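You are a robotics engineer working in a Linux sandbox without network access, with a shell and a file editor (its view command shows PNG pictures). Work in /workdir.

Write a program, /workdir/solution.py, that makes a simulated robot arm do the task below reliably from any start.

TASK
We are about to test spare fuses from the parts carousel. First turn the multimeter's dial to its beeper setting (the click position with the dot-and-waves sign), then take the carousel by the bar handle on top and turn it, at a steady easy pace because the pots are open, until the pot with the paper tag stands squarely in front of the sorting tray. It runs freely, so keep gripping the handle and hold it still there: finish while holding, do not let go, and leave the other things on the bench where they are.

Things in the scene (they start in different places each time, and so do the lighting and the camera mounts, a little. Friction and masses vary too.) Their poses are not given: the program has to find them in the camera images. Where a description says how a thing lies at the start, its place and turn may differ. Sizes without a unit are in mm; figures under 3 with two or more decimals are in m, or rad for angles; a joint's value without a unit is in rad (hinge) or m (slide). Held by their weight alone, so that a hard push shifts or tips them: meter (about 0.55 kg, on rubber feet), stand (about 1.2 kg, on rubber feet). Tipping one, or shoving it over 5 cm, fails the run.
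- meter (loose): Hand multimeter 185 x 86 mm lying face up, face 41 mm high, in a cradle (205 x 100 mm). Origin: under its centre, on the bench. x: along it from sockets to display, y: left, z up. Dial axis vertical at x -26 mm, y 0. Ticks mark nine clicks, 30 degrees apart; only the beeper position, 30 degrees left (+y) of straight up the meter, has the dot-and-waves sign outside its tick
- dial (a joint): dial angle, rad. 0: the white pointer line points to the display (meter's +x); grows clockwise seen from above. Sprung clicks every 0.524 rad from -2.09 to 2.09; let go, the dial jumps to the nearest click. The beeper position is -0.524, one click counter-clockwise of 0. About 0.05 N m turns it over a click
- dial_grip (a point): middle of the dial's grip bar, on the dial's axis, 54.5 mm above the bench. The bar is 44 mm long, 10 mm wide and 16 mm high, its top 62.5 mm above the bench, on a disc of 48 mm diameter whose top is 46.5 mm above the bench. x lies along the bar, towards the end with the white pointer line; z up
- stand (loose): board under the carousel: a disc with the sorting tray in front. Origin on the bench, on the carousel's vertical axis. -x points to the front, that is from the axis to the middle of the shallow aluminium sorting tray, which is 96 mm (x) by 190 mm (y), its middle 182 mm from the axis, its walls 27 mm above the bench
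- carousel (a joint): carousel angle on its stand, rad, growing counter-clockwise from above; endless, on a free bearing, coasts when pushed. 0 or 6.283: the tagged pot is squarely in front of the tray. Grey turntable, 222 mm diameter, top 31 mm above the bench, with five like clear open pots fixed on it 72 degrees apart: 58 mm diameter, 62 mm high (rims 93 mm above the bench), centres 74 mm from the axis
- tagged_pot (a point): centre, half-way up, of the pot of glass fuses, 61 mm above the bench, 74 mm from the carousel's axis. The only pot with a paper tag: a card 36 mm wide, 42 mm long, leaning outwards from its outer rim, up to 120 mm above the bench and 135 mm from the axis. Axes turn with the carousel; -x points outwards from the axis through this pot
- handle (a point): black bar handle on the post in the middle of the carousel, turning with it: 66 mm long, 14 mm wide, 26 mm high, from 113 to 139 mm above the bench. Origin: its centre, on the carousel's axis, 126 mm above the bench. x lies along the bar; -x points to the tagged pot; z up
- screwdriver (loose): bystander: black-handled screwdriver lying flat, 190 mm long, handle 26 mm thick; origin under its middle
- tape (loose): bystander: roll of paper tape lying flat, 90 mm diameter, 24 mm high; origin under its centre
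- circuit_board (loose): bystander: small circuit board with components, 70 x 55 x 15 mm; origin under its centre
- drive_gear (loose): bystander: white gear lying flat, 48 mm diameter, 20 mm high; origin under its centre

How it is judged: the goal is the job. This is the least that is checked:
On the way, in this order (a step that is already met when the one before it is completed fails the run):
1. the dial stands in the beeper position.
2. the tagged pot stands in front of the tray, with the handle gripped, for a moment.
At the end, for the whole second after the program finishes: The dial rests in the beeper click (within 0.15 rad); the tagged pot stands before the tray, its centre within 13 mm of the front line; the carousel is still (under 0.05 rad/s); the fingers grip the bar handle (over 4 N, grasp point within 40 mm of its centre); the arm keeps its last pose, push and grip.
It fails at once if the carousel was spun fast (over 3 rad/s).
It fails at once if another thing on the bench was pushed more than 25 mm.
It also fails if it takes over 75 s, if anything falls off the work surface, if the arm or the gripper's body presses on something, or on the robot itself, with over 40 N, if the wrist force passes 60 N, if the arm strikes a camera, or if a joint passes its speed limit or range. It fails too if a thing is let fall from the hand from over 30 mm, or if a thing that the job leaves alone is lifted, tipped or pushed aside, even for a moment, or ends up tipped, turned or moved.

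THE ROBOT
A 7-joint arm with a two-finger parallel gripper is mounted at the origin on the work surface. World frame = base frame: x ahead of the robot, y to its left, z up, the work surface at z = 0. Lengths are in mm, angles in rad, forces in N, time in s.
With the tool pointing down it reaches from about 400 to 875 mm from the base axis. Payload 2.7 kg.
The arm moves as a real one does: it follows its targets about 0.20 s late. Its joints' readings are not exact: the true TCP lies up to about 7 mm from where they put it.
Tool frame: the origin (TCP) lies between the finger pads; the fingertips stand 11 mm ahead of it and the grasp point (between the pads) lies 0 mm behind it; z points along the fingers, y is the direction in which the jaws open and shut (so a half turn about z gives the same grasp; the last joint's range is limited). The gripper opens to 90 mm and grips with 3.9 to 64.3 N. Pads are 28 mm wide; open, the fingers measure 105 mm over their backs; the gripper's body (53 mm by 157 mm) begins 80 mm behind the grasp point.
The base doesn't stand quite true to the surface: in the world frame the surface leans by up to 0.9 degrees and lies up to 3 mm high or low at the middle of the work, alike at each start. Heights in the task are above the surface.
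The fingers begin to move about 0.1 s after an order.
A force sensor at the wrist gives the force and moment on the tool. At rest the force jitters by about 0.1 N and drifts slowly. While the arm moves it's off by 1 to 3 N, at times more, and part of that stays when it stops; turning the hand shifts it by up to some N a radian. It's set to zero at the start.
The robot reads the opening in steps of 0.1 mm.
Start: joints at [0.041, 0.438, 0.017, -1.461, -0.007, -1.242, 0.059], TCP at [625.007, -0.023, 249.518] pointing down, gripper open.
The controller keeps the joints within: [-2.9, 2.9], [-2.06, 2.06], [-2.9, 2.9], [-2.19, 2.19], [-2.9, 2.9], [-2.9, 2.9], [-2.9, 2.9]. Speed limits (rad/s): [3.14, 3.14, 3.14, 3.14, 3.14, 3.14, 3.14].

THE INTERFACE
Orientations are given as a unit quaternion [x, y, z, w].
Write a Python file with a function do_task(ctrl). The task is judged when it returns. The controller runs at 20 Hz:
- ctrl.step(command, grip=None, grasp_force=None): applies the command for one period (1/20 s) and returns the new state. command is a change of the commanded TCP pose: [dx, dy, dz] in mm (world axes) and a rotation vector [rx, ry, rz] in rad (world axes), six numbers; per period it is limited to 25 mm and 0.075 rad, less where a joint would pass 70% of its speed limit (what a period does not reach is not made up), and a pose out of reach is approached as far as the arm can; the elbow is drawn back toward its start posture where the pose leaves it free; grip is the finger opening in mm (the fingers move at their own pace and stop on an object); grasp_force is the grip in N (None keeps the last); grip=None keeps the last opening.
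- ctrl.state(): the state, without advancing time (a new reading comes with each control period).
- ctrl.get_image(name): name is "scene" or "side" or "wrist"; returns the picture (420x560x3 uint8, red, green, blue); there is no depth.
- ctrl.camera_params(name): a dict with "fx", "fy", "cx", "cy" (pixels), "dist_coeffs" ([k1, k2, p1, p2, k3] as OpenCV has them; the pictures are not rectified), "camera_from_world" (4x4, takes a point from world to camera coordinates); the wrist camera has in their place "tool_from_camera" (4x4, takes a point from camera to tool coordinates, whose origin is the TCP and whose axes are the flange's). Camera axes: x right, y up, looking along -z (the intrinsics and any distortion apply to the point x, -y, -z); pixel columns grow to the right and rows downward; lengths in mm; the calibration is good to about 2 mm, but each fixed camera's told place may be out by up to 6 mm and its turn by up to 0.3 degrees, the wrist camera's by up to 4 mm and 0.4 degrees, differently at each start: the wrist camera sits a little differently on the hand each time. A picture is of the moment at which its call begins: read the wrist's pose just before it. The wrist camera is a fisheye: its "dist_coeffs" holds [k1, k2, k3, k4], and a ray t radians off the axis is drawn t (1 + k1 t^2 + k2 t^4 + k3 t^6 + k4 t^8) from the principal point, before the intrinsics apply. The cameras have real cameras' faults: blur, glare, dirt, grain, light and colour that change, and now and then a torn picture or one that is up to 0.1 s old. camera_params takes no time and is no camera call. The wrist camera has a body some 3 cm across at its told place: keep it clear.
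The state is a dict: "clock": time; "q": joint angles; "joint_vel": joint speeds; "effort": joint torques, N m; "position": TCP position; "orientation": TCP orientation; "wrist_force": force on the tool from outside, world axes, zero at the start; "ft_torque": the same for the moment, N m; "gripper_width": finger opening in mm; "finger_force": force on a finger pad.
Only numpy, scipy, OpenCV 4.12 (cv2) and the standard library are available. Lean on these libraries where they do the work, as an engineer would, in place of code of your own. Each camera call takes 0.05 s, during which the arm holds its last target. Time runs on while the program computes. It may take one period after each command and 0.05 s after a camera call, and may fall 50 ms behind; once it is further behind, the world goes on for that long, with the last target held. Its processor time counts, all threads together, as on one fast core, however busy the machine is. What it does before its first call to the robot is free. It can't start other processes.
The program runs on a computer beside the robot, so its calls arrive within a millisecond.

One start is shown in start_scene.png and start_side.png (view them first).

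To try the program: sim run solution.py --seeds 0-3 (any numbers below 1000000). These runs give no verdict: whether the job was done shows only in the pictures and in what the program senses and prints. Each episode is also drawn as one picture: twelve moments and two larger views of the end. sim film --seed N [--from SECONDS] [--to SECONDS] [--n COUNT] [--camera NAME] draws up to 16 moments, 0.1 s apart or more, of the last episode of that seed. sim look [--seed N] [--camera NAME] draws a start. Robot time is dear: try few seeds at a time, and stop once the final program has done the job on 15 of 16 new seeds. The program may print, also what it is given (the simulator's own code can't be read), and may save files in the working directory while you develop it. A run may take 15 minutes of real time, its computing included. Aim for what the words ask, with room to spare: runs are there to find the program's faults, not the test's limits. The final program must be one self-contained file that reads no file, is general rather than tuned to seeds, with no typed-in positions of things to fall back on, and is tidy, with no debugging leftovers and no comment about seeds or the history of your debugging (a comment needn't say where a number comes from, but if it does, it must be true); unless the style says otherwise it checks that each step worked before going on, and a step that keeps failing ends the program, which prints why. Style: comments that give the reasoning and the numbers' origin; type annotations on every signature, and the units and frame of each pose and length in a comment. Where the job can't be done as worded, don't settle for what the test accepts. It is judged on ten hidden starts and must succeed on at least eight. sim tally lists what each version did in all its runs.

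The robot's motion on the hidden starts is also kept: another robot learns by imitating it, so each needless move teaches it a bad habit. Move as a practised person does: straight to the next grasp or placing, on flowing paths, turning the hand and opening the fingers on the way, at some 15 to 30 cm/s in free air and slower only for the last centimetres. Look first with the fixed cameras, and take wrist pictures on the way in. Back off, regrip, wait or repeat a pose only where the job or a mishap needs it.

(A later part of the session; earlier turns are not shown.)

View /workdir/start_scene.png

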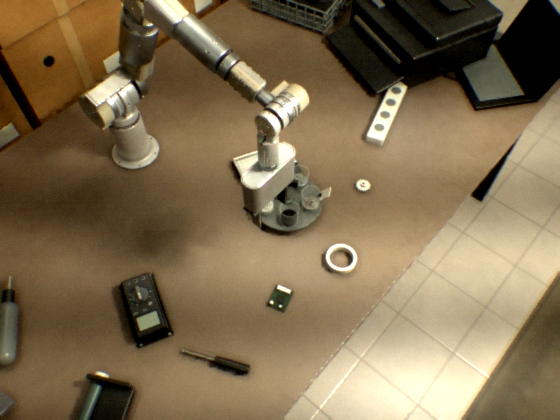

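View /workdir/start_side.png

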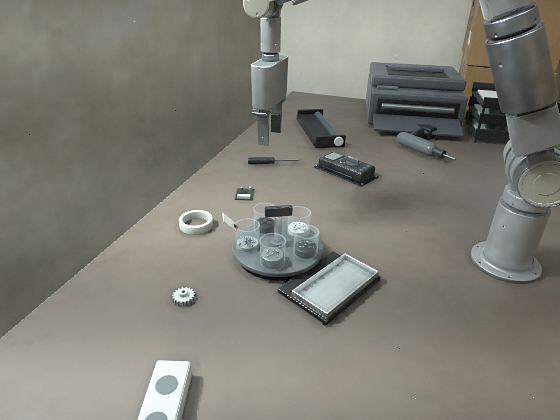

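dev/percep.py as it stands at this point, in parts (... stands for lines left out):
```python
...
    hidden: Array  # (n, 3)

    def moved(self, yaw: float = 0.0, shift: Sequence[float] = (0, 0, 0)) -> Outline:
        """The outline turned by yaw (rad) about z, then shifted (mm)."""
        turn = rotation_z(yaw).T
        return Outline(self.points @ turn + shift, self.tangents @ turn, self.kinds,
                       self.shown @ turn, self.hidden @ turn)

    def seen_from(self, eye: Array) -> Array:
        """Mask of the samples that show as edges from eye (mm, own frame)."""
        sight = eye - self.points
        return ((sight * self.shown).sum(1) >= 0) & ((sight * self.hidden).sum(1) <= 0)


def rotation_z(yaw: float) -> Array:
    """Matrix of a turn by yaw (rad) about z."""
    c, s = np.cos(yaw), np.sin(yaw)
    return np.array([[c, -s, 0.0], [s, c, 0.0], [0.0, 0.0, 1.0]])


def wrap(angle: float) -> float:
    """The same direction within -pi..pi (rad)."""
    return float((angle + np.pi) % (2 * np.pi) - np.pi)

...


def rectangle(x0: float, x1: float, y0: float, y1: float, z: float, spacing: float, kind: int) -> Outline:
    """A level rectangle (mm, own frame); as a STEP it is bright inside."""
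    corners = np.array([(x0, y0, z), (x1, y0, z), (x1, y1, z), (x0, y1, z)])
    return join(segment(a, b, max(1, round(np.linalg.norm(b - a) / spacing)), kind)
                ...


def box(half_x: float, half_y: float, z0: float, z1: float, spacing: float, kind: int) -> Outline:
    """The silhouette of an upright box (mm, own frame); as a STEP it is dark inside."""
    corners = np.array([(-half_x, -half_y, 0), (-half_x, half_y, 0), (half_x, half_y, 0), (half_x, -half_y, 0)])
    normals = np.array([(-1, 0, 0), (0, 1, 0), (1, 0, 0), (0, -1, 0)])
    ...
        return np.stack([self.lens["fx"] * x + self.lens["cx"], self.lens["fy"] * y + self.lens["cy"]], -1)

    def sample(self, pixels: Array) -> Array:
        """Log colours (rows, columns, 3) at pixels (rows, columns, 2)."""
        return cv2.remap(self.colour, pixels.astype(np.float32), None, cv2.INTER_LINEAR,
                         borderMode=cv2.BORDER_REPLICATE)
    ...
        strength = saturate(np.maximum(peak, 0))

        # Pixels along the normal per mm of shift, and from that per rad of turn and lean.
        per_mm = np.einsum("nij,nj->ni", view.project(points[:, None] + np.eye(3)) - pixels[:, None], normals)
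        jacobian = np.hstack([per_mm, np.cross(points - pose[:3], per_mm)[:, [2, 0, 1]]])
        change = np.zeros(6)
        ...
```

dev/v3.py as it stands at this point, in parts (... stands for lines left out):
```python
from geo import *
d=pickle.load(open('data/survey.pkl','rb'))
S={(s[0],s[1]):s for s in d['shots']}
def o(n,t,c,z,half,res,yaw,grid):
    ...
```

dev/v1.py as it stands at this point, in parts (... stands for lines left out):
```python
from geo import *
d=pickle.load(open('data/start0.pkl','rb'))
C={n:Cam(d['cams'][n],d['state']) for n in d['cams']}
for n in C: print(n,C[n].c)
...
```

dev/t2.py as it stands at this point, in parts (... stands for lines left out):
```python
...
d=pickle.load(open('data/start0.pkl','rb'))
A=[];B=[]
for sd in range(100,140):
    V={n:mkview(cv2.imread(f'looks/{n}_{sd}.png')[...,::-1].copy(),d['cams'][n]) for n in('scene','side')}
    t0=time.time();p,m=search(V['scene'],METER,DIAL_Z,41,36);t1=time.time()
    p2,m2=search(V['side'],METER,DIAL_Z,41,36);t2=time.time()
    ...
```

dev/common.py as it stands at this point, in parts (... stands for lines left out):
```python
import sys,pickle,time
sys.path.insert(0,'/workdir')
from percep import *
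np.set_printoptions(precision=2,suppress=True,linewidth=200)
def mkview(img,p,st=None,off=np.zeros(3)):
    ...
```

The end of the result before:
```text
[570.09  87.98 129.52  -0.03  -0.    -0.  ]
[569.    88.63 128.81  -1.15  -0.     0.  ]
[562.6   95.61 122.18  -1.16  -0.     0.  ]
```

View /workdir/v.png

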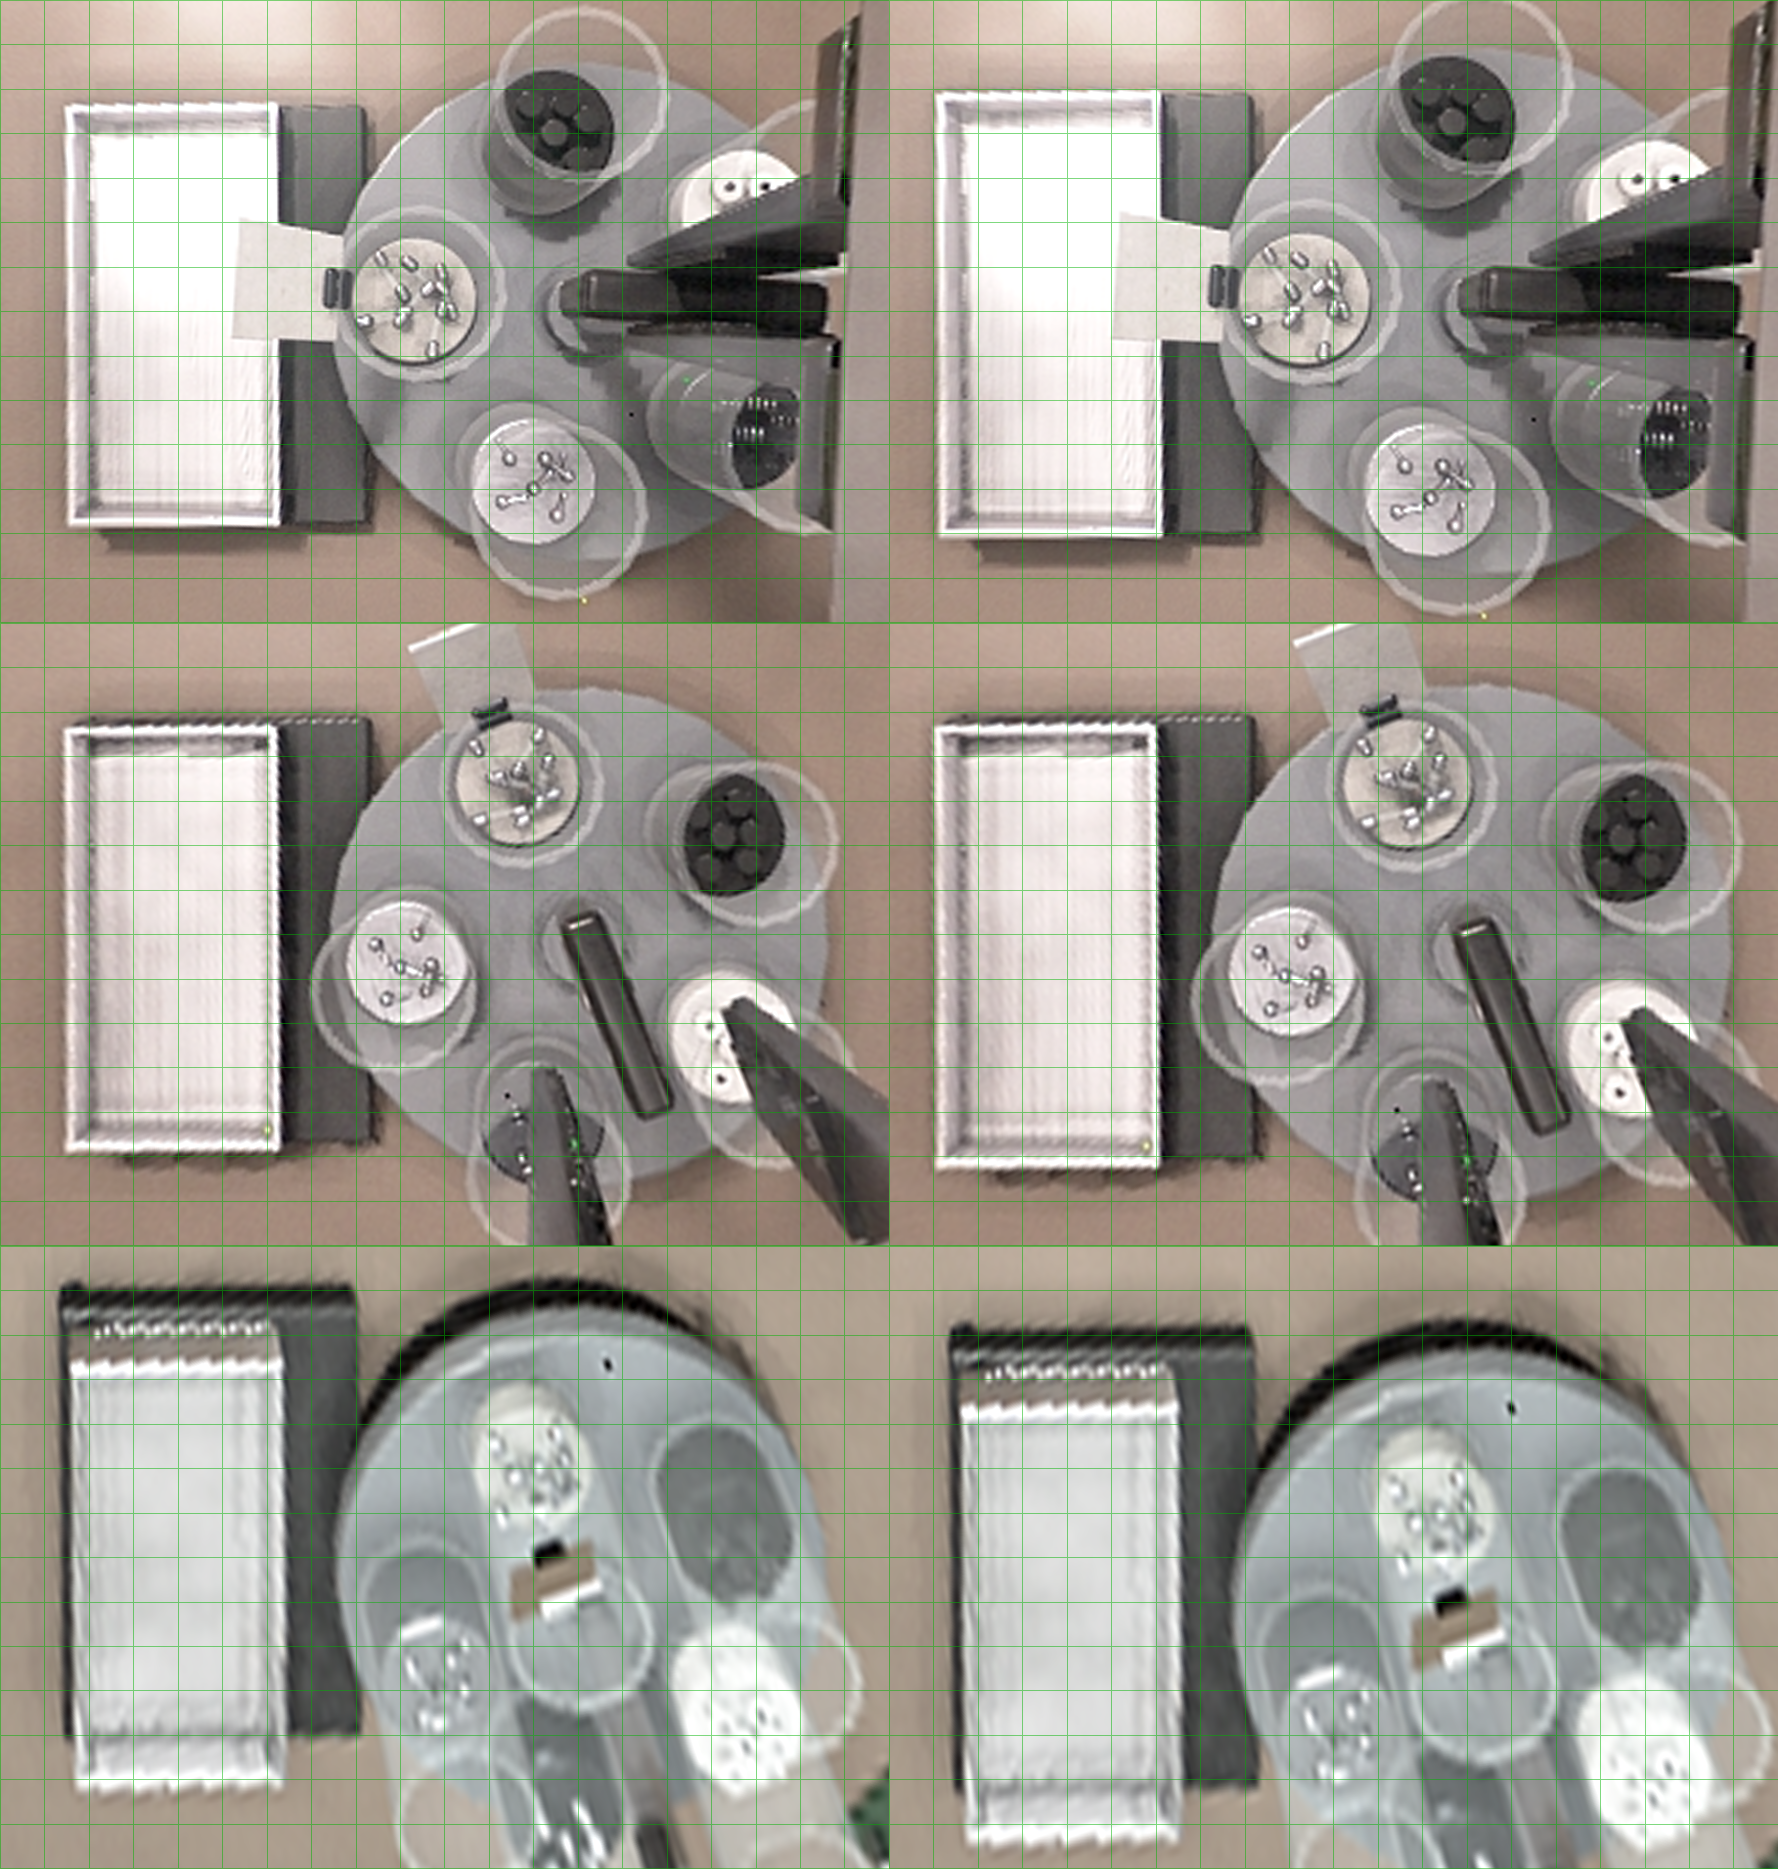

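```bash
cd /workdir; cat > solution.py <<'E'
"""Set the multimeter's dial to the beeper, then turn the carousel's tagged pot to the tray and hold it.

Things are found by fitting their edges to pictures: first in the fixed cameras, then in wrist
pictures taken on the way in. The wrist fits are relative to the hand, so they cancel the error of the
joint readings, and the wrist camera is itself placed by fitting the fingers in its picture.
While the hand grips it yields to force, so that the meter and the stand stay where they are.

Lengths are in mm, angles in rad, forces in N, times in s. "World" is the robot's base frame.
"""
from __future__ import annotations

from dataclasses import dataclass
from typing import Any, Callable, Generator, Iterable, Iterator, Sequence

import cv2
import numpy as np
from scipy import fft
from scipy.spatial.transform import Rotation

Array = np.ndarray
Vector = Sequence[float]


class TaskFailed(Exception):
    """A step went wrong; the text says how."""


# ---------------------------------------------------------------------------------------------
# The things' edges
# ---------------------------------------------------------------------------------------------
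# A thing's pose is [x, y, z, yaw, lean about x, lean about y] (mm and rad, world frame). Its
# origin is put at the middle of the bar by which it is gripped, so a pose is nearly a grasp.

DIAL_Z = 54.5  # mm above the bench: middle of the dial's bar (task)
HANDLE_Z = 126.0  # mm above the bench: middle of the carousel's handle (task)
DIAL_BAR_WIDTH = 10.0  # mm (task)
HANDLE_WIDTH = 14.0  # mm (task)
CLICKS = np.radians(np.arange(-120, 121, 30))  # rad, clockwise from the meter's +x (task)
BEEPER = 3  # index into CLICKS: -30 degrees (task)

# Kinds of edge. STEP: brighter on the left of its direction, as the camera sees it.
# BORDER: any change of brightness or colour. LINE: a thin bright stroke.
STEP, BORDER, LINE = 0, 1, 2


def rotation_z(yaw: float) -> Array:
    """Matrix of a turn by yaw (rad) about z."""
    c, s = np.cos(yaw), np.sin(yaw)
    return np.array([[c, -s, 0.0], [s, c, 0.0], [0.0, 0.0, 1.0]])


def wrap(angle: float) -> float:
    """The same direction within -pi..pi (rad)."""
    return float((angle + np.pi) % (2 * np.pi) - np.pi)


def turned(pose: Array, yaw: float) -> Array:
    """The pose turned by yaw (rad) about its own upright axis."""
    return pose + (0, 0, 0, yaw, 0, 0)


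@dataclass
class Outline:
    """Samples along a thing's edges, in its own frame."""

    points: Array  # (n, 3) mm
    tangents: Array  # (n, 3) unit vectors along the edge
    kinds: Array  # (n,) STEP, BORDER or LINE
    # An edge between two faces is a silhouette only while one of them faces the camera and
    # the other does not. These are the two faces' normals; zero sets no condition.
    shown: Array  # (n, 3)
    hidden: Array  # (n, 3)

    def moved(self, yaw: float = 0.0, shift: Vector = (0, 0, 0)) -> Outline:
        """The outline turned by yaw (rad) about z, then shifted (mm)."""
        turn = rotation_z(yaw).T
        return Outline(self.points @ turn + shift, self.tangents @ turn, self.kinds,
                       self.shown @ turn, self.hidden @ turn)

    def inverted(self) -> Outline:
        """The outline with the bright and dark sides of its steps swapped."""
        return Outline(self.points, -self.tangents, self.kinds, self.shown, self.hidden)

    def outside(self, radius: float) -> Outline:
        """The samples more than radius (mm) from the z axis."""
        keep = np.linalg.norm(self.points[:, :2], axis=1) > radius
        return Outline(*(field[keep] for field in vars(self).values()))

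    def seen_from(self, eye: Array) -> Array:
        """Mask of the samples that show as edges from eye (mm, own frame)."""
        sight = eye - self.points
        return ((sight * self.shown).sum(1) >= 0) & ((sight * self.hidden).sum(1) <= 0)


def join(parts: Iterable[Outline]) -> Outline:
    """One outline made of several."""
    return Outline(*map(np.concatenate, zip(*(vars(part).values() for part in parts))))


def path(corners: Sequence[Vector], spacing: float, kind: int,
         shown: Vector = (0, 0, 0), hidden: Vector = (0, 0, 0)) -> Outline:
    """Straight edges from corner to corner (mm, own frame), sampled about every spacing (mm)."""
    parts = []
    for start, span in zip(corners, np.diff(corners, axis=0)):
        length = np.linalg.norm(span)
        count = max(1, round(length / spacing))
        along = (np.arange(count)[:, None] + 0.5) / count
        parts.append(Outline(start + along * span, np.tile(span / length, (count, 1)), np.full(count, kind),
                             np.tile(shown, (count, 1)), np.tile(hidden, (count, 1))))
    return join(parts)


def rectangle(x0: float, x1: float, half_y: float, z: float, spacing: float, kind: int) -> Outline:
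    """A level rectangle (mm, own frame); as a STEP it is bright inside."""
    return path([(x0, -half_y, z), (x1, -half_y, z), (x1, half_y, z), (x0, half_y, z), (x0, -half_y, z)],
                spacing, kind)


def circle(centre: Vector, radius: float, count: int, kind: int, near_side: bool = False) -> Outline:
    """A level circle (mm, own frame), or its half towards the camera; as a STEP it is bright inside."""
    angles = (np.arange(count) + 0.5) * 2 * np.pi / count
    outward = np.stack([np.cos(angles), np.sin(angles), np.zeros(count)], 1)
    return Outline(centre + radius * outward, np.cross((0, 0, 1), outward), np.full(count, kind),
                   outward * near_side, outward * 0)


def box(x0: float, x1: float, half_y: float, z0: float, z1: float, spacing: float, kind: int) -> Outline:
    """The silhouette of an upright box (mm, own frame); as a STEP it is dark inside."""
    corners = [(x0, -half_y), (x0, half_y), (x1, half_y), (x1, -half_y)]
    faces = [(-1, 0, 0), (0, 1, 0), (1, 0, 0), (0, -1, 0)]
    parts = []
    for a, b, face, following in zip(corners, corners[1:] + corners[:1], faces, faces[1:] + faces[:1]):
        parts += [path([(*a, z1), (*b, z1)], spacing, kind, hidden=face),
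                  path([(*a, z0), (*b, z0)], spacing, kind, shown=face),
                  path([(*b, z0), (*b, z1)], spacing, kind, shown=face, hidden=following),
                  path([(*b, z1), (*b, z0)], spacing, kind, shown=following, hidden=face)]
    return join(parts)


def above(origin_height: float, parts: Iterable[Outline]) -> Outline:
    """Join parts drawn with z above the bench, and lift the origin to origin_height (mm)."""
    return join(parts).moved(shift=(0, 0, -origin_height))


# The meter, about the dial's axis (mm). Disc and bar are the task's figures and the body lies
# between its meter and cradle; display, sockets, ticks and pointer were measured in wrist pictures.
METER_FACE = above(DIAL_Z, [
    rectangle(62.4, 104.0, 28.7, 41.5, 4.5, STEP),
    circle((0, 0, 46.5), 24.0, 24, STEP),
    *(circle((-51.5, y, 41.5), 5.0, 6, LINE) for y in (-22.4, 0.0, 22.4)),
    *(path([(27.5, 0, 41), (31.5, 0, 41)], 2.0, LINE).moved(-click) for click in CLICKS)])
METER = join([METER_FACE, above(DIAL_Z, [box(-69.0, 121.0, 45.0, 0.0, 36.0, 12.0, STEP)])])
DIAL_BAR = above(DIAL_Z, [box(-22.0, 22.0, 5.0, 46.5, 62.5, 3.0, BORDER)])
DIAL_POINTER = above(DIAL_Z, [path([(4, 0, 62.5), (19, 0, 62.5)], 1.5, LINE)])

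# The stand and the carousel, about the carousel's axis (mm). These are the task's figures, but for
# the dark board, the turntable's thickness and the pots' contents, measured in the pictures.
TURNTABLE = circle((0, 0, 31), 111.0, 56, BORDER)
STAND = above(HANDLE_Z, [
    TURNTABLE,
    circle((0, 0, 25), 111.0, 48, STEP, near_side=True),
    box(-235.0, -96.0, 99.0, 4.0, 12.0, 12.0, STEP).outside(120.0),
    box(-230.0, -134.0, 95.0, 12.0, 27.0, 10.0, STEP).inverted()])
POT_YAWS = np.radians(np.arange(0, 360, 72))  # rad, counter-clockwise from the tagged pot
CONTENTS = circle((-74, 0, 52), 25.0, 12, STEP)
CAROUSEL = above(HANDLE_Z, [
    TURNTABLE,
    *(circle((-74, 0, 93), 28.5, 16, LINE).moved(yaw) for yaw in POT_YAWS),
    # Light, metal, dark, light and dark contents: with the tag they tell the handle's ends apart.
    *(part.moved(yaw) for yaw, part in zip(POT_YAWS, [
        CONTENTS, circle((-74, 0, 52), 25.0, 12, BORDER), CONTENTS.inverted(), CONTENTS, CONTENTS.inverted()])),
    path([(-106, 18, 96), (-135, 18, 120), (-135, -18, 120), (-106, -18, 96)], 5.0, BORDER),
    box(-33.0, 33.0, 7.0, 113.0, 139.0, 4.0, STEP)])


def finger_outline(opening: float) -> Outline:
    """The dark fingers' silhouette (mm, tool frame) at an opening (mm), as measured in wrist pictures."""
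    y = opening / 2 + FINGER_DY
    back = np.array([(14, y + 5.3, 9), (14, y + 9.4, -58)]) + (FINGER_DX, 0, 0)
    pad = np.array([(-10.5, y, -36), (-11, y, 11), (11, y, 11)]) + (FINGER_DX, 0, 0)
    return join([*(path(edge, 2.5, STEP) for edge in (back, pad)),
                 *(path(edge * (1, -1, 1), 2.5, STEP).inverted() for edge in (back, pad))])


FINGER_DX, FINGER_DY = 0.0, 0.0

# ---------------------------------------------------------------------------------------------
# Pictures, and fitting outlines to them
# ---------------------------------------------------------------------------------------------

REACH_X = (280.0, 900.0)  # mm, world: the part of the bench the arm can work on, and a margin
REACH_Y = (-600.0, 600.0)
FAINT = 0.12  # a contrast (log brightness) that counts as half an edge
# How far a pose's six numbers may be out (mm, rad). A fixed camera is too far off to judge
# height, so there things are held to the bench; the wrist camera judges it by their size.
FIXED_DOUBT = (30.0, 30.0, 1.5, 0.3, 0.003, 0.003)
WRIST_DOUBT = (20.0, 20.0, 10.0, 0.2, 0.005, 0.005)


class View:
    """A picture together with its camera."""

    def __init__(self, picture: Array, lens: dict[str, Any], world_from_camera: Array) -> None:
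        """world_from_camera: 4x4, mm, with the interface's camera axes (y up, looking along -z)."""
        self.picture = picture
        self.lens = lens
        self.eye = world_from_camera[:3, 3]  # mm, world
        self.axes = world_from_camera[:3, :3] * (1, -1, -1)  # OpenCV's camera axes, world
        # Edges are judged by ratios of brightness, which the lighting leaves alone. The offset
        # keeps the grain in dark parts from counting as contrast.
        self.colour = cv2.log(cv2.GaussianBlur(picture.astype(np.float32), (0, 0), 0.7) + 12.0)
        self.free = np.ones(picture.shape[:2], np.uint8)  # 0 where the hand is in the way

    def project(self, points: Array) -> Array:
        """Pixels (..., 2) of points (..., 3; mm, world).

        Written out because OpenCV's projections also build Jacobians, which costs control periods.
        """
        x, y, z = np.moveaxis((points - self.eye) @ self.axes, -1, 0)
        k = self.lens["dist_coeffs"]
        if "tool_from_camera" in self.lens:
            radius = np.hypot(x, y) + 1e-9
            t = np.arctan2(radius, z)
            scale = t * np.polyval([k[3], k[2], k[1], k[0], 1.0], t * t) / radius
            x, y = x * scale, y * scale
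        else:
            x, y = x / z, y / z
            r2 = x * x + y * y
            radial = np.polyval([k[4], k[1], k[0], 1.0], r2)
            x, y = (x * radial + 2 * k[2] * x * y + k[3] * (r2 + 2 * x * x),
                    y * radial + 2 * k[3] * x * y + k[2] * (r2 + 2 * y * y))
        return np.stack([self.lens["fx"] * x + self.lens["cx"], self.lens["fy"] * y + self.lens["cy"]], -1)

    def sample(self, pixels: Array) -> Array:
        """Log colours (rows, columns, 3) at pixels (rows, columns, 2)."""
        return cv2.remap(self.colour, pixels.astype(np.float32), None, cv2.INTER_LINEAR,
                         borderMode=cv2.BORDER_REPLICATE)

    def place(self, outline: Outline, pose: Array) -> tuple[Array, Array, Array, Array]:
        """The outline's samples in view at a pose: points (mm, world), pixels, left normals, kinds."""
        turn = cv2.Rodrigues(np.array([pose[4], pose[5], 0.0]))[0] @ rotation_z(pose[3])
        points = outline.points @ turn.T + pose[:3]
        pixels, ahead = self.project(np.stack([points, points + outline.tangents @ turn.T]))
        normals = (ahead - pixels)[:, ::-1] * (1, -1)
        normals /= np.linalg.norm(normals, axis=1, keepdims=True) + 1e-9
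        free = cv2.remap(self.free, pixels[None].astype(np.float32), None, cv2.INTER_NEAREST)[0] > 0
        keep = free & outline.seen_from((self.eye - pose[:3]) @ turn)
        return points[keep], pixels[keep], normals[keep], outline.kinds[keep]

    def contrast(self, pixels: Array, normals: Array, kinds: Array) -> Array:
        """How strongly each sample's kind of edge shows at its pixels (samples, trials, 2)."""
        across = (normals * np.where(kinds == LINE, 2.0, 1.0)[:, None])[:, None]
        left, middle, right = (self.sample(pixels + side * across) for side in (1, 0, -1))
        grey = np.full(3, 1 / 3, np.float32)
        step = (left - right) @ grey
        border = np.sqrt(np.square(left - right) @ grey)
        line = 2 * np.minimum((middle - left) @ grey, (middle - right) @ grey)
        return np.choose(kinds[:, None], [step, border, line])


def saturate(contrast: Array) -> Array:
    """Contrast squeezed to a size under 1, so that one glint cannot outvote many faint edges."""
    return contrast / (np.abs(contrast) + FAINT)


def slide(view: View, outline: Outline, pose: Array, reach: float = 0.0) -> tuple[Array, float]:
    """Shift the pose level, by up to reach (mm) each way, to where the outline matches best.

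    Returns the pose and its match: the mean saturated contrast, near 0 on bare bench.
    """
    points, pixels, normals, kinds = view.place(outline, pose)
    if len(points) == 0:
        return pose, 0.0
    steps = np.linspace(-reach, reach, 2 * round(reach / 2.5) + 1)  # 2.5 mm is a pixel or two
    shifts = np.stack(np.meshgrid(steps, steps), -1).reshape(-1, 2)
    per_mm = view.project(points[:, None] + np.eye(3)[:2]) - pixels[:, None]
    scores = saturate(view.contrast(pixels[:, None] + shifts @ per_mm, normals, kinds)).mean(0)
    return pose + (*shifts[scores.argmax()], 0, 0, 0, 0), float(scores.max())


def match(view: View, outline: Outline, pose: Array) -> float:
    """The outline's match at exactly this pose."""
    return slide(view, outline, pose)[1]


def fit(view: View, outline: Outline, pose: Array, reach: float, doubt: Vector) -> tuple[Array, float]:
    """Slide by up to reach (mm), then refine the pose by pulling each sample to the edge beside it.

    Returns the pose and its support: the share of the samples in view that lie on an edge.
    """
    start = pose = slide(view, outline, pose, reach)[0]
    stiffness = np.diag(1 / np.square(doubt))
    for span in (4.0, 3.0, 2.0, 1.5):  # pixels searched to each side
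        points, pixels, normals, kinds = view.place(outline, pose)
        if len(points) < 20:
            return start, 0.0
        offsets = np.arange(-span, span + 0.1, 0.5)
        profile = view.contrast(pixels[:, None] + offsets[:, None] * normals[:, None], normals, kinds)
        best = (profile * (1 - 0.4 * np.square(offsets / span)))[:, 1:-1].argmax(1) + 1  # nearer is likelier
        before, peak, after = (profile[np.arange(len(points)), best + i] for i in (-1, 0, 1))
        bend = np.minimum(before - 2 * peak + after, -1e-6)
        gaps = offsets[best] + 0.5 * np.clip(0.5 * (before - after) / bend, -1, 1)  # top of a parabola

        # Pixels along the normal per mm of shift, and from those per rad of yaw and lean.
        per_mm = np.einsum("nij,nj->ni", view.project(points[:, None] + np.eye(3)) - pixels[:, None], normals)
        jacobian = np.hstack([per_mm, np.cross(points - pose[:3], per_mm)[:, [2, 0, 1]]])
        change = np.zeros(6)
        for scale in (span, span / 2, span / 4):  # tightening Cauchy weights shed the false edges
            weights = saturate(np.maximum(peak, 0)) / (1 + np.square((gaps - jacobian @ change) / scale))
            weighted = jacobian.T * weights
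            change = np.linalg.solve(weighted @ jacobian + stiffness, weighted @ gaps + stiffness @ (start - pose))
        pose = pose + change
    return pose, float(np.mean((np.abs(gaps - jacobian @ change) < 0.8) & (peak > FAINT / 3)))


# The searches below are generators that pause every 20 ms or so of computing, so that they can
# run between control periods while the hand works.

def finish(job: Generator[None, None, Any]) -> Any:
    """Run a search to its end and return its result."""
    try:
        while True:
            next(job)
    except StopIteration as end:
        return end.value


def scan(view: View, outline: Outline, height: float, level: float) -> Generator[None, None, list[Array]]:
    """The likeliest poses of a thing anywhere within reach, at any yaw, in a fixed camera's view.

    height, level: mm above the bench of the thing's origin and of most of its edges. The picture is
    redrawn as seen from above at that level, and its slopes are correlated with the outline's.
    """
    cell = 5.0  # mm
    margin = np.linalg.norm(outline.points[:, :2], axis=1).max()  # mm
    xs, ys = (low - margin + cell * np.arange(fft.next_fast_len(int((high - low + 2 * margin) / cell), True))
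              for low, high in (REACH_X, REACH_Y))
    ground = np.stack(np.meshgrid(xs, ys, [level]), -1)[:, :, 0]  # mm, world
    in_reach = np.outer((ys > REACH_Y[0]) & (ys < REACH_Y[1]), (xs > REACH_X[0]) & (xs < REACH_X[1]))
    plan = cv2.GaussianBlur(view.sample(view.project(ground)), (0, 0), 0.6)
    slope = (cv2.Sobel(plan, cv2.CV_32F, 1, 0) + 1j * cv2.Sobel(plan, cv2.CV_32F, 0, 1)) / 4
    doubled = np.square(slope).mean(2)  # doubling the angle makes opposite slopes alike
    spectra = fft.fft2(np.stack([saturate(slope.mean(2)), doubled / (np.abs(doubled) + FAINT ** 2)]))
    yield

    # Edges off that level appear shifted along the line of sight, taken to the middle of the reach.
    sight = view.eye - ground.mean((0, 1))
    peaks = []
    for turn, yaw in enumerate(np.radians(np.arange(0, 360, 7.5))):
        trial = outline.moved(yaw, (0, 0, height - level))
        seen = trial.seen_from(sight)
        points, along = (v[seen, :2] - v[seen, 2:] * sight[:2] / sight[2] for v in (trial.points, trial.tangents))
        left = 1j * np.exp(1j * np.arctan2(along[:, 1], along[:, 0]))
        unsigned = (trial.kinds[seen] != STEP).astype(int)
        columns, rows = np.rint(points / cell).astype(int).T
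        pattern = np.zeros(spectra.shape, np.complex64)
        np.add.at(pattern, (unsigned, rows, columns), left ** (1 + unsigned))
        scores = fft.ifft2((spectra * fft.fft2(pattern).conj()).sum(0)).real * in_reach / seen.sum()
        row, column = np.unravel_index(scores.argmax(), scores.shape)
        peaks.append((scores[row, column], np.array([xs[column], ys[row], height, yaw, 0, 0])))
        if turn % 6 == 5:
            yield
    return [pose for _, pose in sorted(peaks, key=lambda peak: -peak[0])[:4]]


def best_of(views: Sequence[View], outline: Outline, trials: Iterable[Sequence[Array]],
            reach: float) -> Generator[None, None, tuple[list[Array], float]]:
    """Fit each trial (a pose per view) and return the best one's poses and mean match.

    Each view keeps a pose of its own because the cameras disagree by a centimetre or so.
    """
    results = []
    for trial in trials:
        poses = [fit(view, outline, pose, reach, FIXED_DOUBT)[0] for view, pose in zip(views, trial)]
        results.append((poses, float(np.mean([match(view, outline, pose) for view, pose in zip(views, poses)]))))
        yield
    return max(results, key=lambda result: result[1])


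def best_yaw(views: Sequence[View], outline: Outline,
             poses: Sequence[Array]) -> Generator[None, None, tuple[list[Array], float]]:
    """Try a thing at every yaw about its pose in each view; return the best poses and their match."""
    trials = []
    for turn, yaw in enumerate(np.radians(np.arange(0, 360, 6))):
        found = [slide(view, outline, turned(pose, yaw - pose[3]), 5.0) for view, pose in zip(views, poses)]
        trials.append((sum(score for _, score in found), [pose for pose, _ in found]))
        if turn % 8 == 7:
            yield
    trials.sort(key=lambda trial: -trial[0])
    return (yield from best_of(views, outline, [trial for _, trial in trials[:4]], 5.0))


def find_meter(scene: View) -> Array:
    """The meter's pose from the scene camera, which looks down on its face."""
    trials = finish(scan(scene, METER, DIAL_Z, 41.0))
    (pose,), score = finish(best_of([scene], METER, [[trial] for trial in trials], 10.0))
    if score < 0.15:
        raise TaskFailed("the meter is not to be seen")
    return pose


def find_carousel(views: Sequence[View]) -> Generator[None, None, tuple[Array, float]]:
    """The carousel's pose and the stand's yaw (rad, world) from the fixed cameras."""
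    trials = []
    for view in views:
        trials += yield from scan(view, STAND, HANDLE_Z, 25.0)
    stands, score = yield from best_of(views, STAND, [[trial] * len(views) for trial in trials], 20.0)
    if score < 0.12:
        raise TaskFailed("the carousel's stand is not to be seen")
    carousels, _ = yield from best_yaw(views, CAROUSEL, stands)
    return np.mean(carousels, axis=0), float(np.mean(stands, axis=0)[3])


def click_scores(view: View, meter: Array) -> Array:
    """How well the dial looks to be in each click, given the meter's pose in this view."""
    scores = []
    for click in CLICKS:
        dial = turned(meter, -click)
        # The bar looks the same after a half turn; only the pointer tells its ends apart.
        pointer = match(view, DIAL_POINTER, dial) - match(view, DIAL_POINTER, turned(dial, np.pi))
        scores.append(match(view, DIAL_BAR, dial) + 0.3 * pointer)
    return np.array(scores)


# ---------------------------------------------------------------------------------------------
# The robot
# ---------------------------------------------------------------------------------------------
# A hand pose is [x, y, z, yaw] of the TCP (mm and rad, world). The tool always points down, and
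# yaw is the heading of its x axis, not wrapped, so that it also says how far the wrist is wound.

PERIOD = 0.05  # s (task)
ARM_LAG = 0.2  # s (task)
MAX_SHIFT, MAX_TURN = 24.5, 0.074  # mm and rad per period, just inside the controller's limits
GRIP_FORCE = 14.0  # N: on 24 mm of pad this holds about five times the dial's click torque
READY_OPENING = 44.0  # mm: 15 mm to spare on each side of either bar, and quick to shut
AXIS_GROUPS = (slice(0, 2), slice(2, 3), slice(3, 4))  # level, height and yaw move independently


@dataclass(frozen=True)
class Pace:
    """Limits on level motion (mm), height (mm) and yaw (rad): per s, and per s squared."""

    speeds: tuple[float, float, float]
    accelerations: tuple[float, float, float]


FREE_AIR = Pace((270.0, 170.0, 1.3), (650.0, 600.0, 3.5))
DIAL_TURN = Pace((20.0, 20.0, 1.2), (100.0, 100.0, 3.5))
CAROUSEL_TURN = Pace((20.0, 20.0, 0.8), (100.0, 100.0, 1.3))  # a half turn in 4.5 s, eased at both ends


class Robot:
    """Moves the hand smoothly towards goals that may shift, and takes pictures."""

    def __init__(self, ctrl: Any) -> None:
        self.ctrl = ctrl
        self.state = ctrl.state()
        self.pose = np.zeros(4)  # as measured
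        self.velocity = np.zeros(4)  # as measured, per s
        self.read()
        self.plan = self.pose.copy()  # where the hand is meant to be
        self.plan_velocity = np.zeros(4)  # per s
        self.plans = [(self.state["clock"] - PERIOD, self.plan.copy())]  # with their times
        self.trim = np.zeros(4)  # added to the plan against joint friction, or to yield to force
        self.commanded = self.pose.copy()
        self.opening = float(self.state["gripper_width"])  # mm, as ordered
        self.contact_zero: Array | None = None  # N, world: force reading when the grip began
        self.free_forces: list[Array] = []  # [yaw, x force, y force] in free air
        self.turning_force = np.zeros(2)  # N, at yaw 0: the part of the reading that turns with the hand
        self.camera_shifts: list[Array] = []  # mm, tool frame: the wrist camera from its told place
        self.background: Iterator[None] = iter(())  # a search to advance once a period

    def read(self) -> None:
        """Take in the newest state."""
        before, self.state = self.state, self.ctrl.state()
        x_axis = Rotation.from_quat(self.state["orientation"]).apply((1, 0, 0))
        yaw = self.pose[3] + wrap(np.arctan2(x_axis[1], x_axis[0]) - self.pose[3])
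        pose = np.array([*self.state["position"], yaw])
        if self.state["clock"] > before["clock"]:
            self.velocity = (pose - self.pose) / (self.state["clock"] - before["clock"])
        self.pose = pose

    @property
    def clock(self) -> float:
        """Time of the newest state (s)."""
        return self.state["clock"]

    def step(self, goal: Array, pace: Pace) -> None:
        """Spend one period on the way to goal (a hand pose)."""
        self.read()
        # A camera call holds the arm's target for a period; the plan makes that time up.
        elapsed = float(np.clip(self.clock - self.plans[-1][0], PERIOD, 2 * PERIOD))
        for _ in range(round(elapsed / PERIOD)):
            self.advance_plan(goal, pace)
        self.plans.append((self.clock, self.plan.copy()))
        self.update_trim(elapsed)

        change = self.plan + self.trim - self.commanded
        change[:3] *= min(1.0, MAX_SHIFT / (np.linalg.norm(change[:3]) + 1e-9))
        change[3] = np.clip(change[3], -MAX_TURN, MAX_TURN)
        self.commanded += change
        self.ctrl.step([*change[:3], 0.0, 0.0, change[3]], grip=self.opening, grasp_force=GRIP_FORCE)
        next(self.background, None)
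        self.read()

    def advance_plan(self, goal: Array, pace: Pace) -> None:
        """Move the plan on by a period, as fast as still lets it brake for the goal."""
        for axes, speed, acceleration in zip(AXIS_GROUPS, pace.speeds, pace.accelerations):
            gap = goal[axes] - self.plan[axes]
            distance = np.linalg.norm(gap) + 1e-9
            ease = 0.08 * acceleration  # the braking curve ends in an 80 ms decay, not a jolt
            wanted = gap / distance * min(speed, np.sqrt(ease ** 2 + 2 * acceleration * distance) - ease)
            change = wanted - self.plan_velocity[axes]
            limit = 1.3 * acceleration * PERIOD  # some reserve for a goal that draws nearer
            self.plan_velocity[axes] += change * min(1.0, limit / (np.linalg.norm(change) + 1e-9))
        self.plan += self.plan_velocity * PERIOD

    def update_trim(self, elapsed: float) -> None:
        """Take out the arm's slow errors in free air, and the load on the thing while gripping."""
        times, plans = zip(*self.plans[-12:])
        due = np.array([np.interp(self.clock - ARM_LAG - PERIOD, times, axis) for axis in np.transpose(plans)])
        error = due - self.pose
        # At speed the error is mostly lag that is not quite known, so only slow axes are trimmed.
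        slow = np.abs(self.plan - due) < (8.0, 8.0, 8.0, 0.03)
        if self.contact_zero is None:
            self.free_forces.append(np.array([self.pose[3], *self.state["wrist_force"][:2]]))
        else:
            slow[:3] = False
            # The arm is about 4 N/mm stiff, so 0.6 mm/s per N sheds a load in 0.4 s: as fast as
            # its lag allows. The dead band covers the sensor's error while moving.
            load = self.load()
            excess = load - np.clip(load, (-1.5, -1.5, -0.5), (1.5, 1.5, 4.0))
            self.trim[:3] = np.clip(self.trim[:3] + 0.6 * excess * elapsed, -12.0, 12.0)
        self.trim += 2.0 * error * slow * elapsed

    def steady_force(self) -> Array:
        """The force reading (N, world) without the part that turns with the hand."""
        return self.state["wrist_force"] - rotation_z(self.pose[3])[:, :2] @ self.turning_force

    def load(self) -> Array:
        """The force on the hand (N, world) that has built up since the grip began."""
        return self.steady_force() - self.contact_zero

    def start_yielding(self) -> None:
        """Zero the force just before a grip; from now on the hand yields to it."""
        # An offset in the sensor turns with the hand, and was zeroed at yaw 0. As complex numbers:
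        # reading = (exp(i yaw) - 1) * offset. The added 1 tames the fit while the hand has turned little.
        yaw, x, y = np.transpose(self.free_forces)
        lever = np.exp(1j * yaw) - 1
        offset = np.vdot(lever, x + 1j * y) / (np.vdot(lever, lever).real + 1.0)
        self.turning_force = np.array([offset.real, offset.imag])
        self.contact_zero = self.steady_force()

    def fixed_view(self, name: str, pictures: int = 3) -> View:
        """A fixed camera's view; the median of three pictures drops a torn one and some grain."""
        lens = self.ctrl.camera_params(name)
        stack = np.sort([self.ctrl.get_image(name) for _ in range(pictures)], axis=0)
        return View(stack[pictures // 2], lens, np.linalg.inv(lens["camera_from_world"]))

    def place_wrist_camera(self) -> None:
        """Measure the wrist camera's shift from its told place by where it sees the open fingers."""
        lens = self.ctrl.camera_params("wrist")
        view = View(self.ctrl.get_image("wrist"), lens, np.asarray(lens["tool_from_camera"]))
        fingers, support = fit(view, finger_outline(self.state["gripper_width"]), np.zeros(6), 5.0,
                               (3.0, 3.0, 3.0, 1e-4, 1e-4, 1e-4))
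        if support > 0.45:
            self.camera_shifts.append(-fingers[:3])

    def wrist_view(self) -> View:
        """The wrist camera's view, with the hand masked out."""
        self.read()
        world_from_tool = np.eye(4)
        world_from_tool[:3, :3] = Rotation.from_quat(self.state["orientation"]).as_matrix()
        world_from_tool[:3, 3] = self.state["position"]
        lens = self.ctrl.camera_params("wrist")
        tool_from_camera = np.array(lens["tool_from_camera"])
        if self.camera_shifts:
            tool_from_camera[:3, 3] += np.median(self.camera_shifts, axis=0)
        view = View(self.ctrl.get_image("wrist"), lens, world_from_tool @ tool_from_camera)

        inner = self.state["gripper_width"] / 2 - 2.0  # mm, tool frame, with a margin
        for side in (1, -1):
            corners = np.array([(x, side * y, z, 1) for x in (-15, 17) for y, z in (
                (inner, 13), (inner + 11, 13), (inner + 15, -60), (inner, -60))])  # mm, tool frame
            pixels = view.project((corners @ world_from_tool.T)[:, :3]).astype(np.int32)
            cv2.fillConvexPoly(view.free, cv2.convexHull(pixels), 0)
        root = view.project((world_from_tool @ (17, 0, -60, 1))[:3])  # the gripper's body fills the rest
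        view.free[int(root[1]):] = 0
        return view


class Tracker:
    """Keeps a thing's pose up to date from wrist pictures."""

    def __init__(self, name: str, outline: Outline, pose: Array, least_support: float) -> None:
        self.name = name
        self.outline = outline
        self.pose = pose
        self.least_support = least_support
        self.fits: list[Array] = []
        self.votes = np.zeros(len(CLICKS))  # for the dial's click, where the thing is the meter

    def update(self, view: View) -> Array | None:
        """Fit the thing in a view; returns that fit, or None where it is poor."""
        pose, support = fit(view, self.outline, self.pose, 12.5 if len(self.fits) > 1 else 25.0, WRIST_DOUBT)
        if support < self.least_support:
            return None
        # The newest fits are the nearest and sharpest; their median drops a stale or torn picture.
        self.fits.append(pose)
        self.pose = np.median(self.fits[-3:], axis=0)
        return pose

    @property
    def sure(self) -> bool:
        """Whether, at any time, three fits in a row have agreed well within the fingers' clearance."""
        runs = (np.array(self.fits[i:i + 3])[:, :3] for i in range(len(self.fits) - 2))
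        return any(np.all(np.ptp(run, axis=0) < (5.0, 5.0, 6.0)) for run in runs)


# ---------------------------------------------------------------------------------------------
# The job
# ---------------------------------------------------------------------------------------------

TRAVEL_Z = 195.0  # mm, world: the fingertips clear the carousel's handle by 45 mm
HOVER = 32.0  # mm above a grasp: the fingertips are still clear of either bar
DIAL_GRASP_RISE = 7.5  # mm above the bar's middle: the fingertips stay 4.5 mm off the disc
HANDLE_GRASP_RISE = 2.0  # mm above the handle's middle: the pads cover most of its height
WRIST_RANGE = 2.75  # rad of hand yaw from the arm's heading; past this the elbow has to swing to help
ATTEMPTS = 3


def grasp_yaw(place: Array, heading: float, turn: float, present_yaw: float) -> float:
    """The hand's yaw (rad) for a bar at place (mm, world) that lies along heading and is to be turned by turn.

    Of the yaws half a turn apart, takes the nearest with which the wrist can make the whole turn.
    """
    bearing = np.arctan2(place[1], place[0])
    yaws = bearing + wrap(heading - bearing) + np.pi * np.arange(-1, 2)
    winding = np.maximum(np.abs(yaws - bearing), np.abs(yaws + turn - bearing))
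    cost = np.abs(yaws - present_yaw) + 100.0 * np.maximum(winding - WRIST_RANGE, 0)
    return float(yaws[cost.argmin()])


def approach(robot: Robot, tracker: Tracker, aim: Callable[[], Array], look: Callable[[], None]) -> None:
    """Fly in one sweep to the hand pose that aim gives, calling look to correct it on the way in."""
    deadline = robot.clock + 8.0
    next_look = robot.clock
    free_force = robot.state["wrist_force"][2]
    while True:
        grasp = aim()
        distance = np.linalg.norm(grasp[:2] - robot.plan[:2])
        twist = abs(grasp[3] - robot.plan[3])
        # The hand sinks as it lines up, along a parabola that ends straight down on the bar
        # and passes over the carousel's tag and pots.
        lift = 12.0 * np.sqrt(max(distance + 60.0 * twist - 3.0, 0.0))
        lift = max(lift, 0.0 if tracker.sure else HOVER)
        goal = np.array([*grasp[:2], min(grasp[2] + lift, TRAVEL_Z), grasp[3]])
        if robot.plan[2] < goal[2] - 15.0 and robot.plan[2] < DIAL_Z + DIAL_GRASP_RISE + HOVER:
            goal[[0, 1, 3]] = robot.plan[[0, 1, 3]]  # rise clear of the dial first
        # Where the yaw has further to go, ease the travel so that both arrive together.
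        speeds = FREE_AIR.speeds
        level_speed = np.clip(distance * speeds[2] / (twist + 1e-6), 150.0, speeds[0])
        robot.step(goal, Pace((level_speed, *speeds[1:]), FREE_AIR.accelerations))

        miss = grasp - robot.pose
        if tracker.sure and np.linalg.norm(miss[:2]) < 1.5 and abs(miss[2]) < 2.5 and abs(miss[3]) < 0.03:
            return
        if robot.state["wrist_force"][2] - free_force > 8.0:
            raise TaskFailed(f"the fingers ran into something at the {tracker.name}")
        if robot.clock > deadline:
            raise TaskFailed(f"the hand did not get to the {tracker.name}" if tracker.sure
                             else f"the wrist camera cannot make out the {tracker.name}")

        near = np.linalg.norm(miss[:2]) < 130.0
        if near:
            robot.opening = READY_OPENING
        # Pictures are blurred at full speed, and of no more use in the last few millimetres.
        sharp = np.linalg.norm(robot.velocity[:2]) < 230.0 and abs(robot.velocity[3]) < 1.0
        if robot.clock >= next_look and miss[2] < -12.0:
            if near and sharp:
                look()
                next_look = robot.clock + 1.5 * PERIOD
            elif robot.opening > READY_OPENING:
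                robot.place_wrist_camera()
                next_look = robot.clock + 3.5 * PERIOD


def grip(robot: Robot, name: str, width: float) -> None:
    """Shut the fingers on a bar of this width (mm) and check that they hold it."""
    robot.opening = 0.0
    place = robot.plan.copy()
    deadline = robot.clock + 1.2
    while robot.state["finger_force"] < 0.8 * GRIP_FORCE and robot.clock < deadline:
        if robot.contact_zero is None and robot.state["gripper_width"] < width + 22.0:
            robot.start_yielding()
        robot.step(place, FREE_AIR)
    if robot.contact_zero is None or abs(robot.state["gripper_width"] - width) > 3.0:
        raise TaskFailed(f"the fingers shut to {robot.state['gripper_width']:.1f} mm on the {name}")


def twist_to(robot: Robot, yaw: float, pace: Pace, tolerance: float, name: str) -> None:
    """Turn the gripped bar about its axis until the hand is within tolerance of yaw (rad, world)."""
    goal = np.array([*robot.plan[:3], yaw])
    deadline = robot.clock + abs(yaw - robot.plan[3]) / pace.speeds[2] + 3.0
    free_moment = robot.state["ft_torque"][2]
    while abs(robot.pose[3] - yaw) > tolerance:
        robot.step(goal, pace)
        # A click takes 0.05 N m and the carousel next to nothing, so this is an end stop or a jam.
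        if abs(robot.state["ft_torque"][2] - free_moment) > 0.45 or robot.clock > deadline:
            raise TaskFailed(f"the {name} will not turn")


def let_go(robot: Robot) -> Array:
    """Open the fingers off the bar; returns the hand pose straight above, to rise towards."""
    robot.opening = READY_OPENING
    place = robot.plan.copy()
    deadline = robot.clock + 0.6
    while robot.state["finger_force"] > 1.0 and robot.clock < deadline:
        robot.step(place, FREE_AIR)
    robot.contact_zero = None
    return np.array([*place[:2], TRAVEL_Z, place[3]])


def back_off(robot: Robot) -> None:
    """After a mishap, let go and rise to where the wrist camera has a good view."""
    goal = let_go(robot)
    goal[2] = min(robot.plan[2] + 70.0, TRAVEL_Z)
    deadline = robot.clock + 2.0
    while robot.pose[2] < goal[2] - 5.0 and robot.clock < deadline:
        robot.step(goal, FREE_AIR)


class Job:
    """The two steps, and what is known about the things."""

    def __init__(self, ctrl: Any) -> None:
        self.robot = Robot(ctrl)
        scene = self.robot.fixed_view("scene")
        self.meter = find_meter(scene)
        self.votes = 0.3 * click_scores(scene, self.meter)  # a first guess, for the wrist to overrule
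        self.survey: tuple[Array, float] | None = None  # the carousel's pose and the stand's yaw

    def survey_carousel(self, views: Sequence[View]) -> Iterator[None]:
        """Background search for the carousel."""
        self.survey = yield from find_carousel(views)

    def set_dial(self) -> None:
        """Turn the dial to the beeper, let go, and check the click while rising."""
        robot = self.robot
        tracker = Tracker("meter", METER_FACE, self.meter, 0.5)
        first_yaw = robot.plan[3]

        def turn() -> float:
            """Counter-clockwise turn (rad) from the dial's likeliest click to the beeper."""
            return float(CLICKS[self.votes.argmax()] - CLICKS[BEEPER])

        def aim() -> Array:
            heading = tracker.pose[3] - CLICKS[self.votes.argmax()]
            nonlocal first_yaw
            first_yaw = grasp_yaw(tracker.pose, heading, turn(), first_yaw)
            return np.array([*tracker.pose[:2], tracker.pose[2] + DIAL_GRASP_RISE, first_yaw])

        def look() -> None:
            view = robot.wrist_view()
            pose = tracker.update(view)
            if pose is not None:
                self.meter = tracker.pose
                self.votes += click_scores(view, pose)

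        approach(robot, tracker, aim, look)
        goal_yaw = aim()[3] + turn()
        self.votes[:] = 0
        if self.survey is None:
            # Now the hand is out of the scene camera's way, and the fingers take this long to shut.
            robot.opening = 0.0
            robot.step(robot.plan.copy(), FREE_AIR)
            robot.start_yielding()
            robot.background = self.survey_carousel([robot.fixed_view("scene"), robot.fixed_view("side")])
        grip(robot, "dial", DIAL_BAR_WIDTH)
        twist_to(robot, goal_yaw, DIAL_TURN, 0.05, "dial")  # the click's spring does the rest

        up = let_go(robot)
        seen = len(tracker.fits)
        deadline = robot.clock + 2.0
        while len(tracker.fits) < seen + 2 and robot.clock < deadline:
            robot.step(up, FREE_AIR)
            if robot.state["gripper_width"] > 25.0:
                look()
        if not self.votes.any() or self.votes.argmax() != BEEPER:
            raise TaskFailed("the dial is not seen in the beeper click")

    def turn_carousel(self) -> None:
        """Grip the handle, turn the tagged pot to the tray, and hold it there."""
        robot = self.robot
        for _ in robot.background:
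            pass
        carousel, stand_yaw = self.survey
        tracker = Tracker("carousel", CAROUSEL, carousel, 0.33)
        turn = wrap(stand_yaw - carousel[3])  # the short way round
        first_yaw = grasp_yaw(carousel, carousel[3], turn, robot.plan[3])

        def aim() -> Array:
            return np.array([*tracker.pose[:2], tracker.pose[2] + HANDLE_GRASP_RISE,
                             first_yaw + tracker.pose[3] - carousel[3]])

        def look() -> None:
            tracker.update(robot.wrist_view())

        approach(robot, tracker, aim, look)
        grip(robot, "handle", HANDLE_WIDTH)
        # The pads square the handle to the hand, so the hand's yaw now is the carousel's.
        twist_to(robot, first_yaw + turn, CAROUSEL_TURN, 0.01, "carousel")
        hold = np.array([*robot.plan[:3], first_yaw + turn])
        for _ in range(6):
            robot.step(hold, CAROUSEL_TURN)


def attempt(robot: Robot, step: Callable[[], None]) -> None:
    """Do a step, backing off and trying again after a mishap."""
    for left in reversed(range(ATTEMPTS)):
        try:
            return step()
        except TaskFailed as mishap:
            if not left:
                raise
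            print(f"Trying again: {mishap}.")
            back_off(robot)


def do_task(ctrl: Any) -> None:
    """Do the job, or print why it could not be done."""
    try:
        job = Job(ctrl)
        attempt(job.robot, job.set_dial)
        attempt(job.robot, job.turn_carousel)
    except TaskFailed as failure:
        print(f"Stopped: {failure}.")
E
sed -i 's/from percep import \*/from solution import *\nimport solution/' dev/common.py
cat > dev/t3.py <<'E'
from common import *
from scipy.optimize import least_squares
cv2.setNumThreads(1)
d=pickle.load(open('data/survey.pkl','rb'));W=d['cams']['wrist']
Vs=[mkview(s[3],W) for s in d['shots'][2:10]]
def est(q):
    solution.FINGER_DX,solution.FINGER_DY=q
    return np.array([-fit(v,finger_outline(89.65),np.zeros(6),5,(3,3,3,1e-4,1e-4,1e-4))[0][:3] for v in Vs])
r=least_squares(lambda q:np.median(est(q),0)[[0,2]]-[3.2,.2],[1,1.],diff_step=.2);print(r.x,est(r.x))
S={(s[0],s[1]):s for s in d['shots']}
views=[mkview(S[n,'clear'][3],d['cams'][n]) for n in('scene','side')]
g=find_carousel(views);ts=[]
try:
    while 1: t=time.time();next(g);ts.append(time.time()-t)
except StopIteration as e: print(e.value,len(ts),np.array(ts)*1000)
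d=pickle.load(open('data/start0.pkl','rb'))
A=[];B=[]
for sd in range(100,140):
    V={n:mkview(cv2.imread(f'looks/{n}_{sd}.png')[...,::-1].copy(),d['cams'][n]) for n in('scene','side')}
    t0=time.time();p=find_meter(V['scene']);t1=time.time();c=click_scores(V['scene'],p);o=np.argsort(-c)
    v=V['side'];tr=finish(scan(v,STAND,HANDLE_Z,25));st,sc=finish(best_of([v],STAND,[[t] for t in tr],20));ca,s2=finish(best_yaw([v],CAROUSEL,st))
    print(sd,'%.2f %.2f'%(match(V['scene'],METER,p),t1-t0),np.degrees(CLICKS[o[:2]]),c[o[:2]],'%.2f %.2f'%(sc,s2),np.degrees([wrap(st[0][3]),wrap(ca[0][3]-st[0][3])]).round())
    dl=turned(p,-CLICKS[o[0]])
    A.append(draw(V['scene'],[(DIAL_POINTER,dl)],40,6.25));B.append(draw(v,[(STAND,st[0]),(CAROUSEL,ca[0])],200,1.25))
save('v.png',grid(A,8));save('v2.png',grid(B,8))
E
python3 dev/t3.py
```

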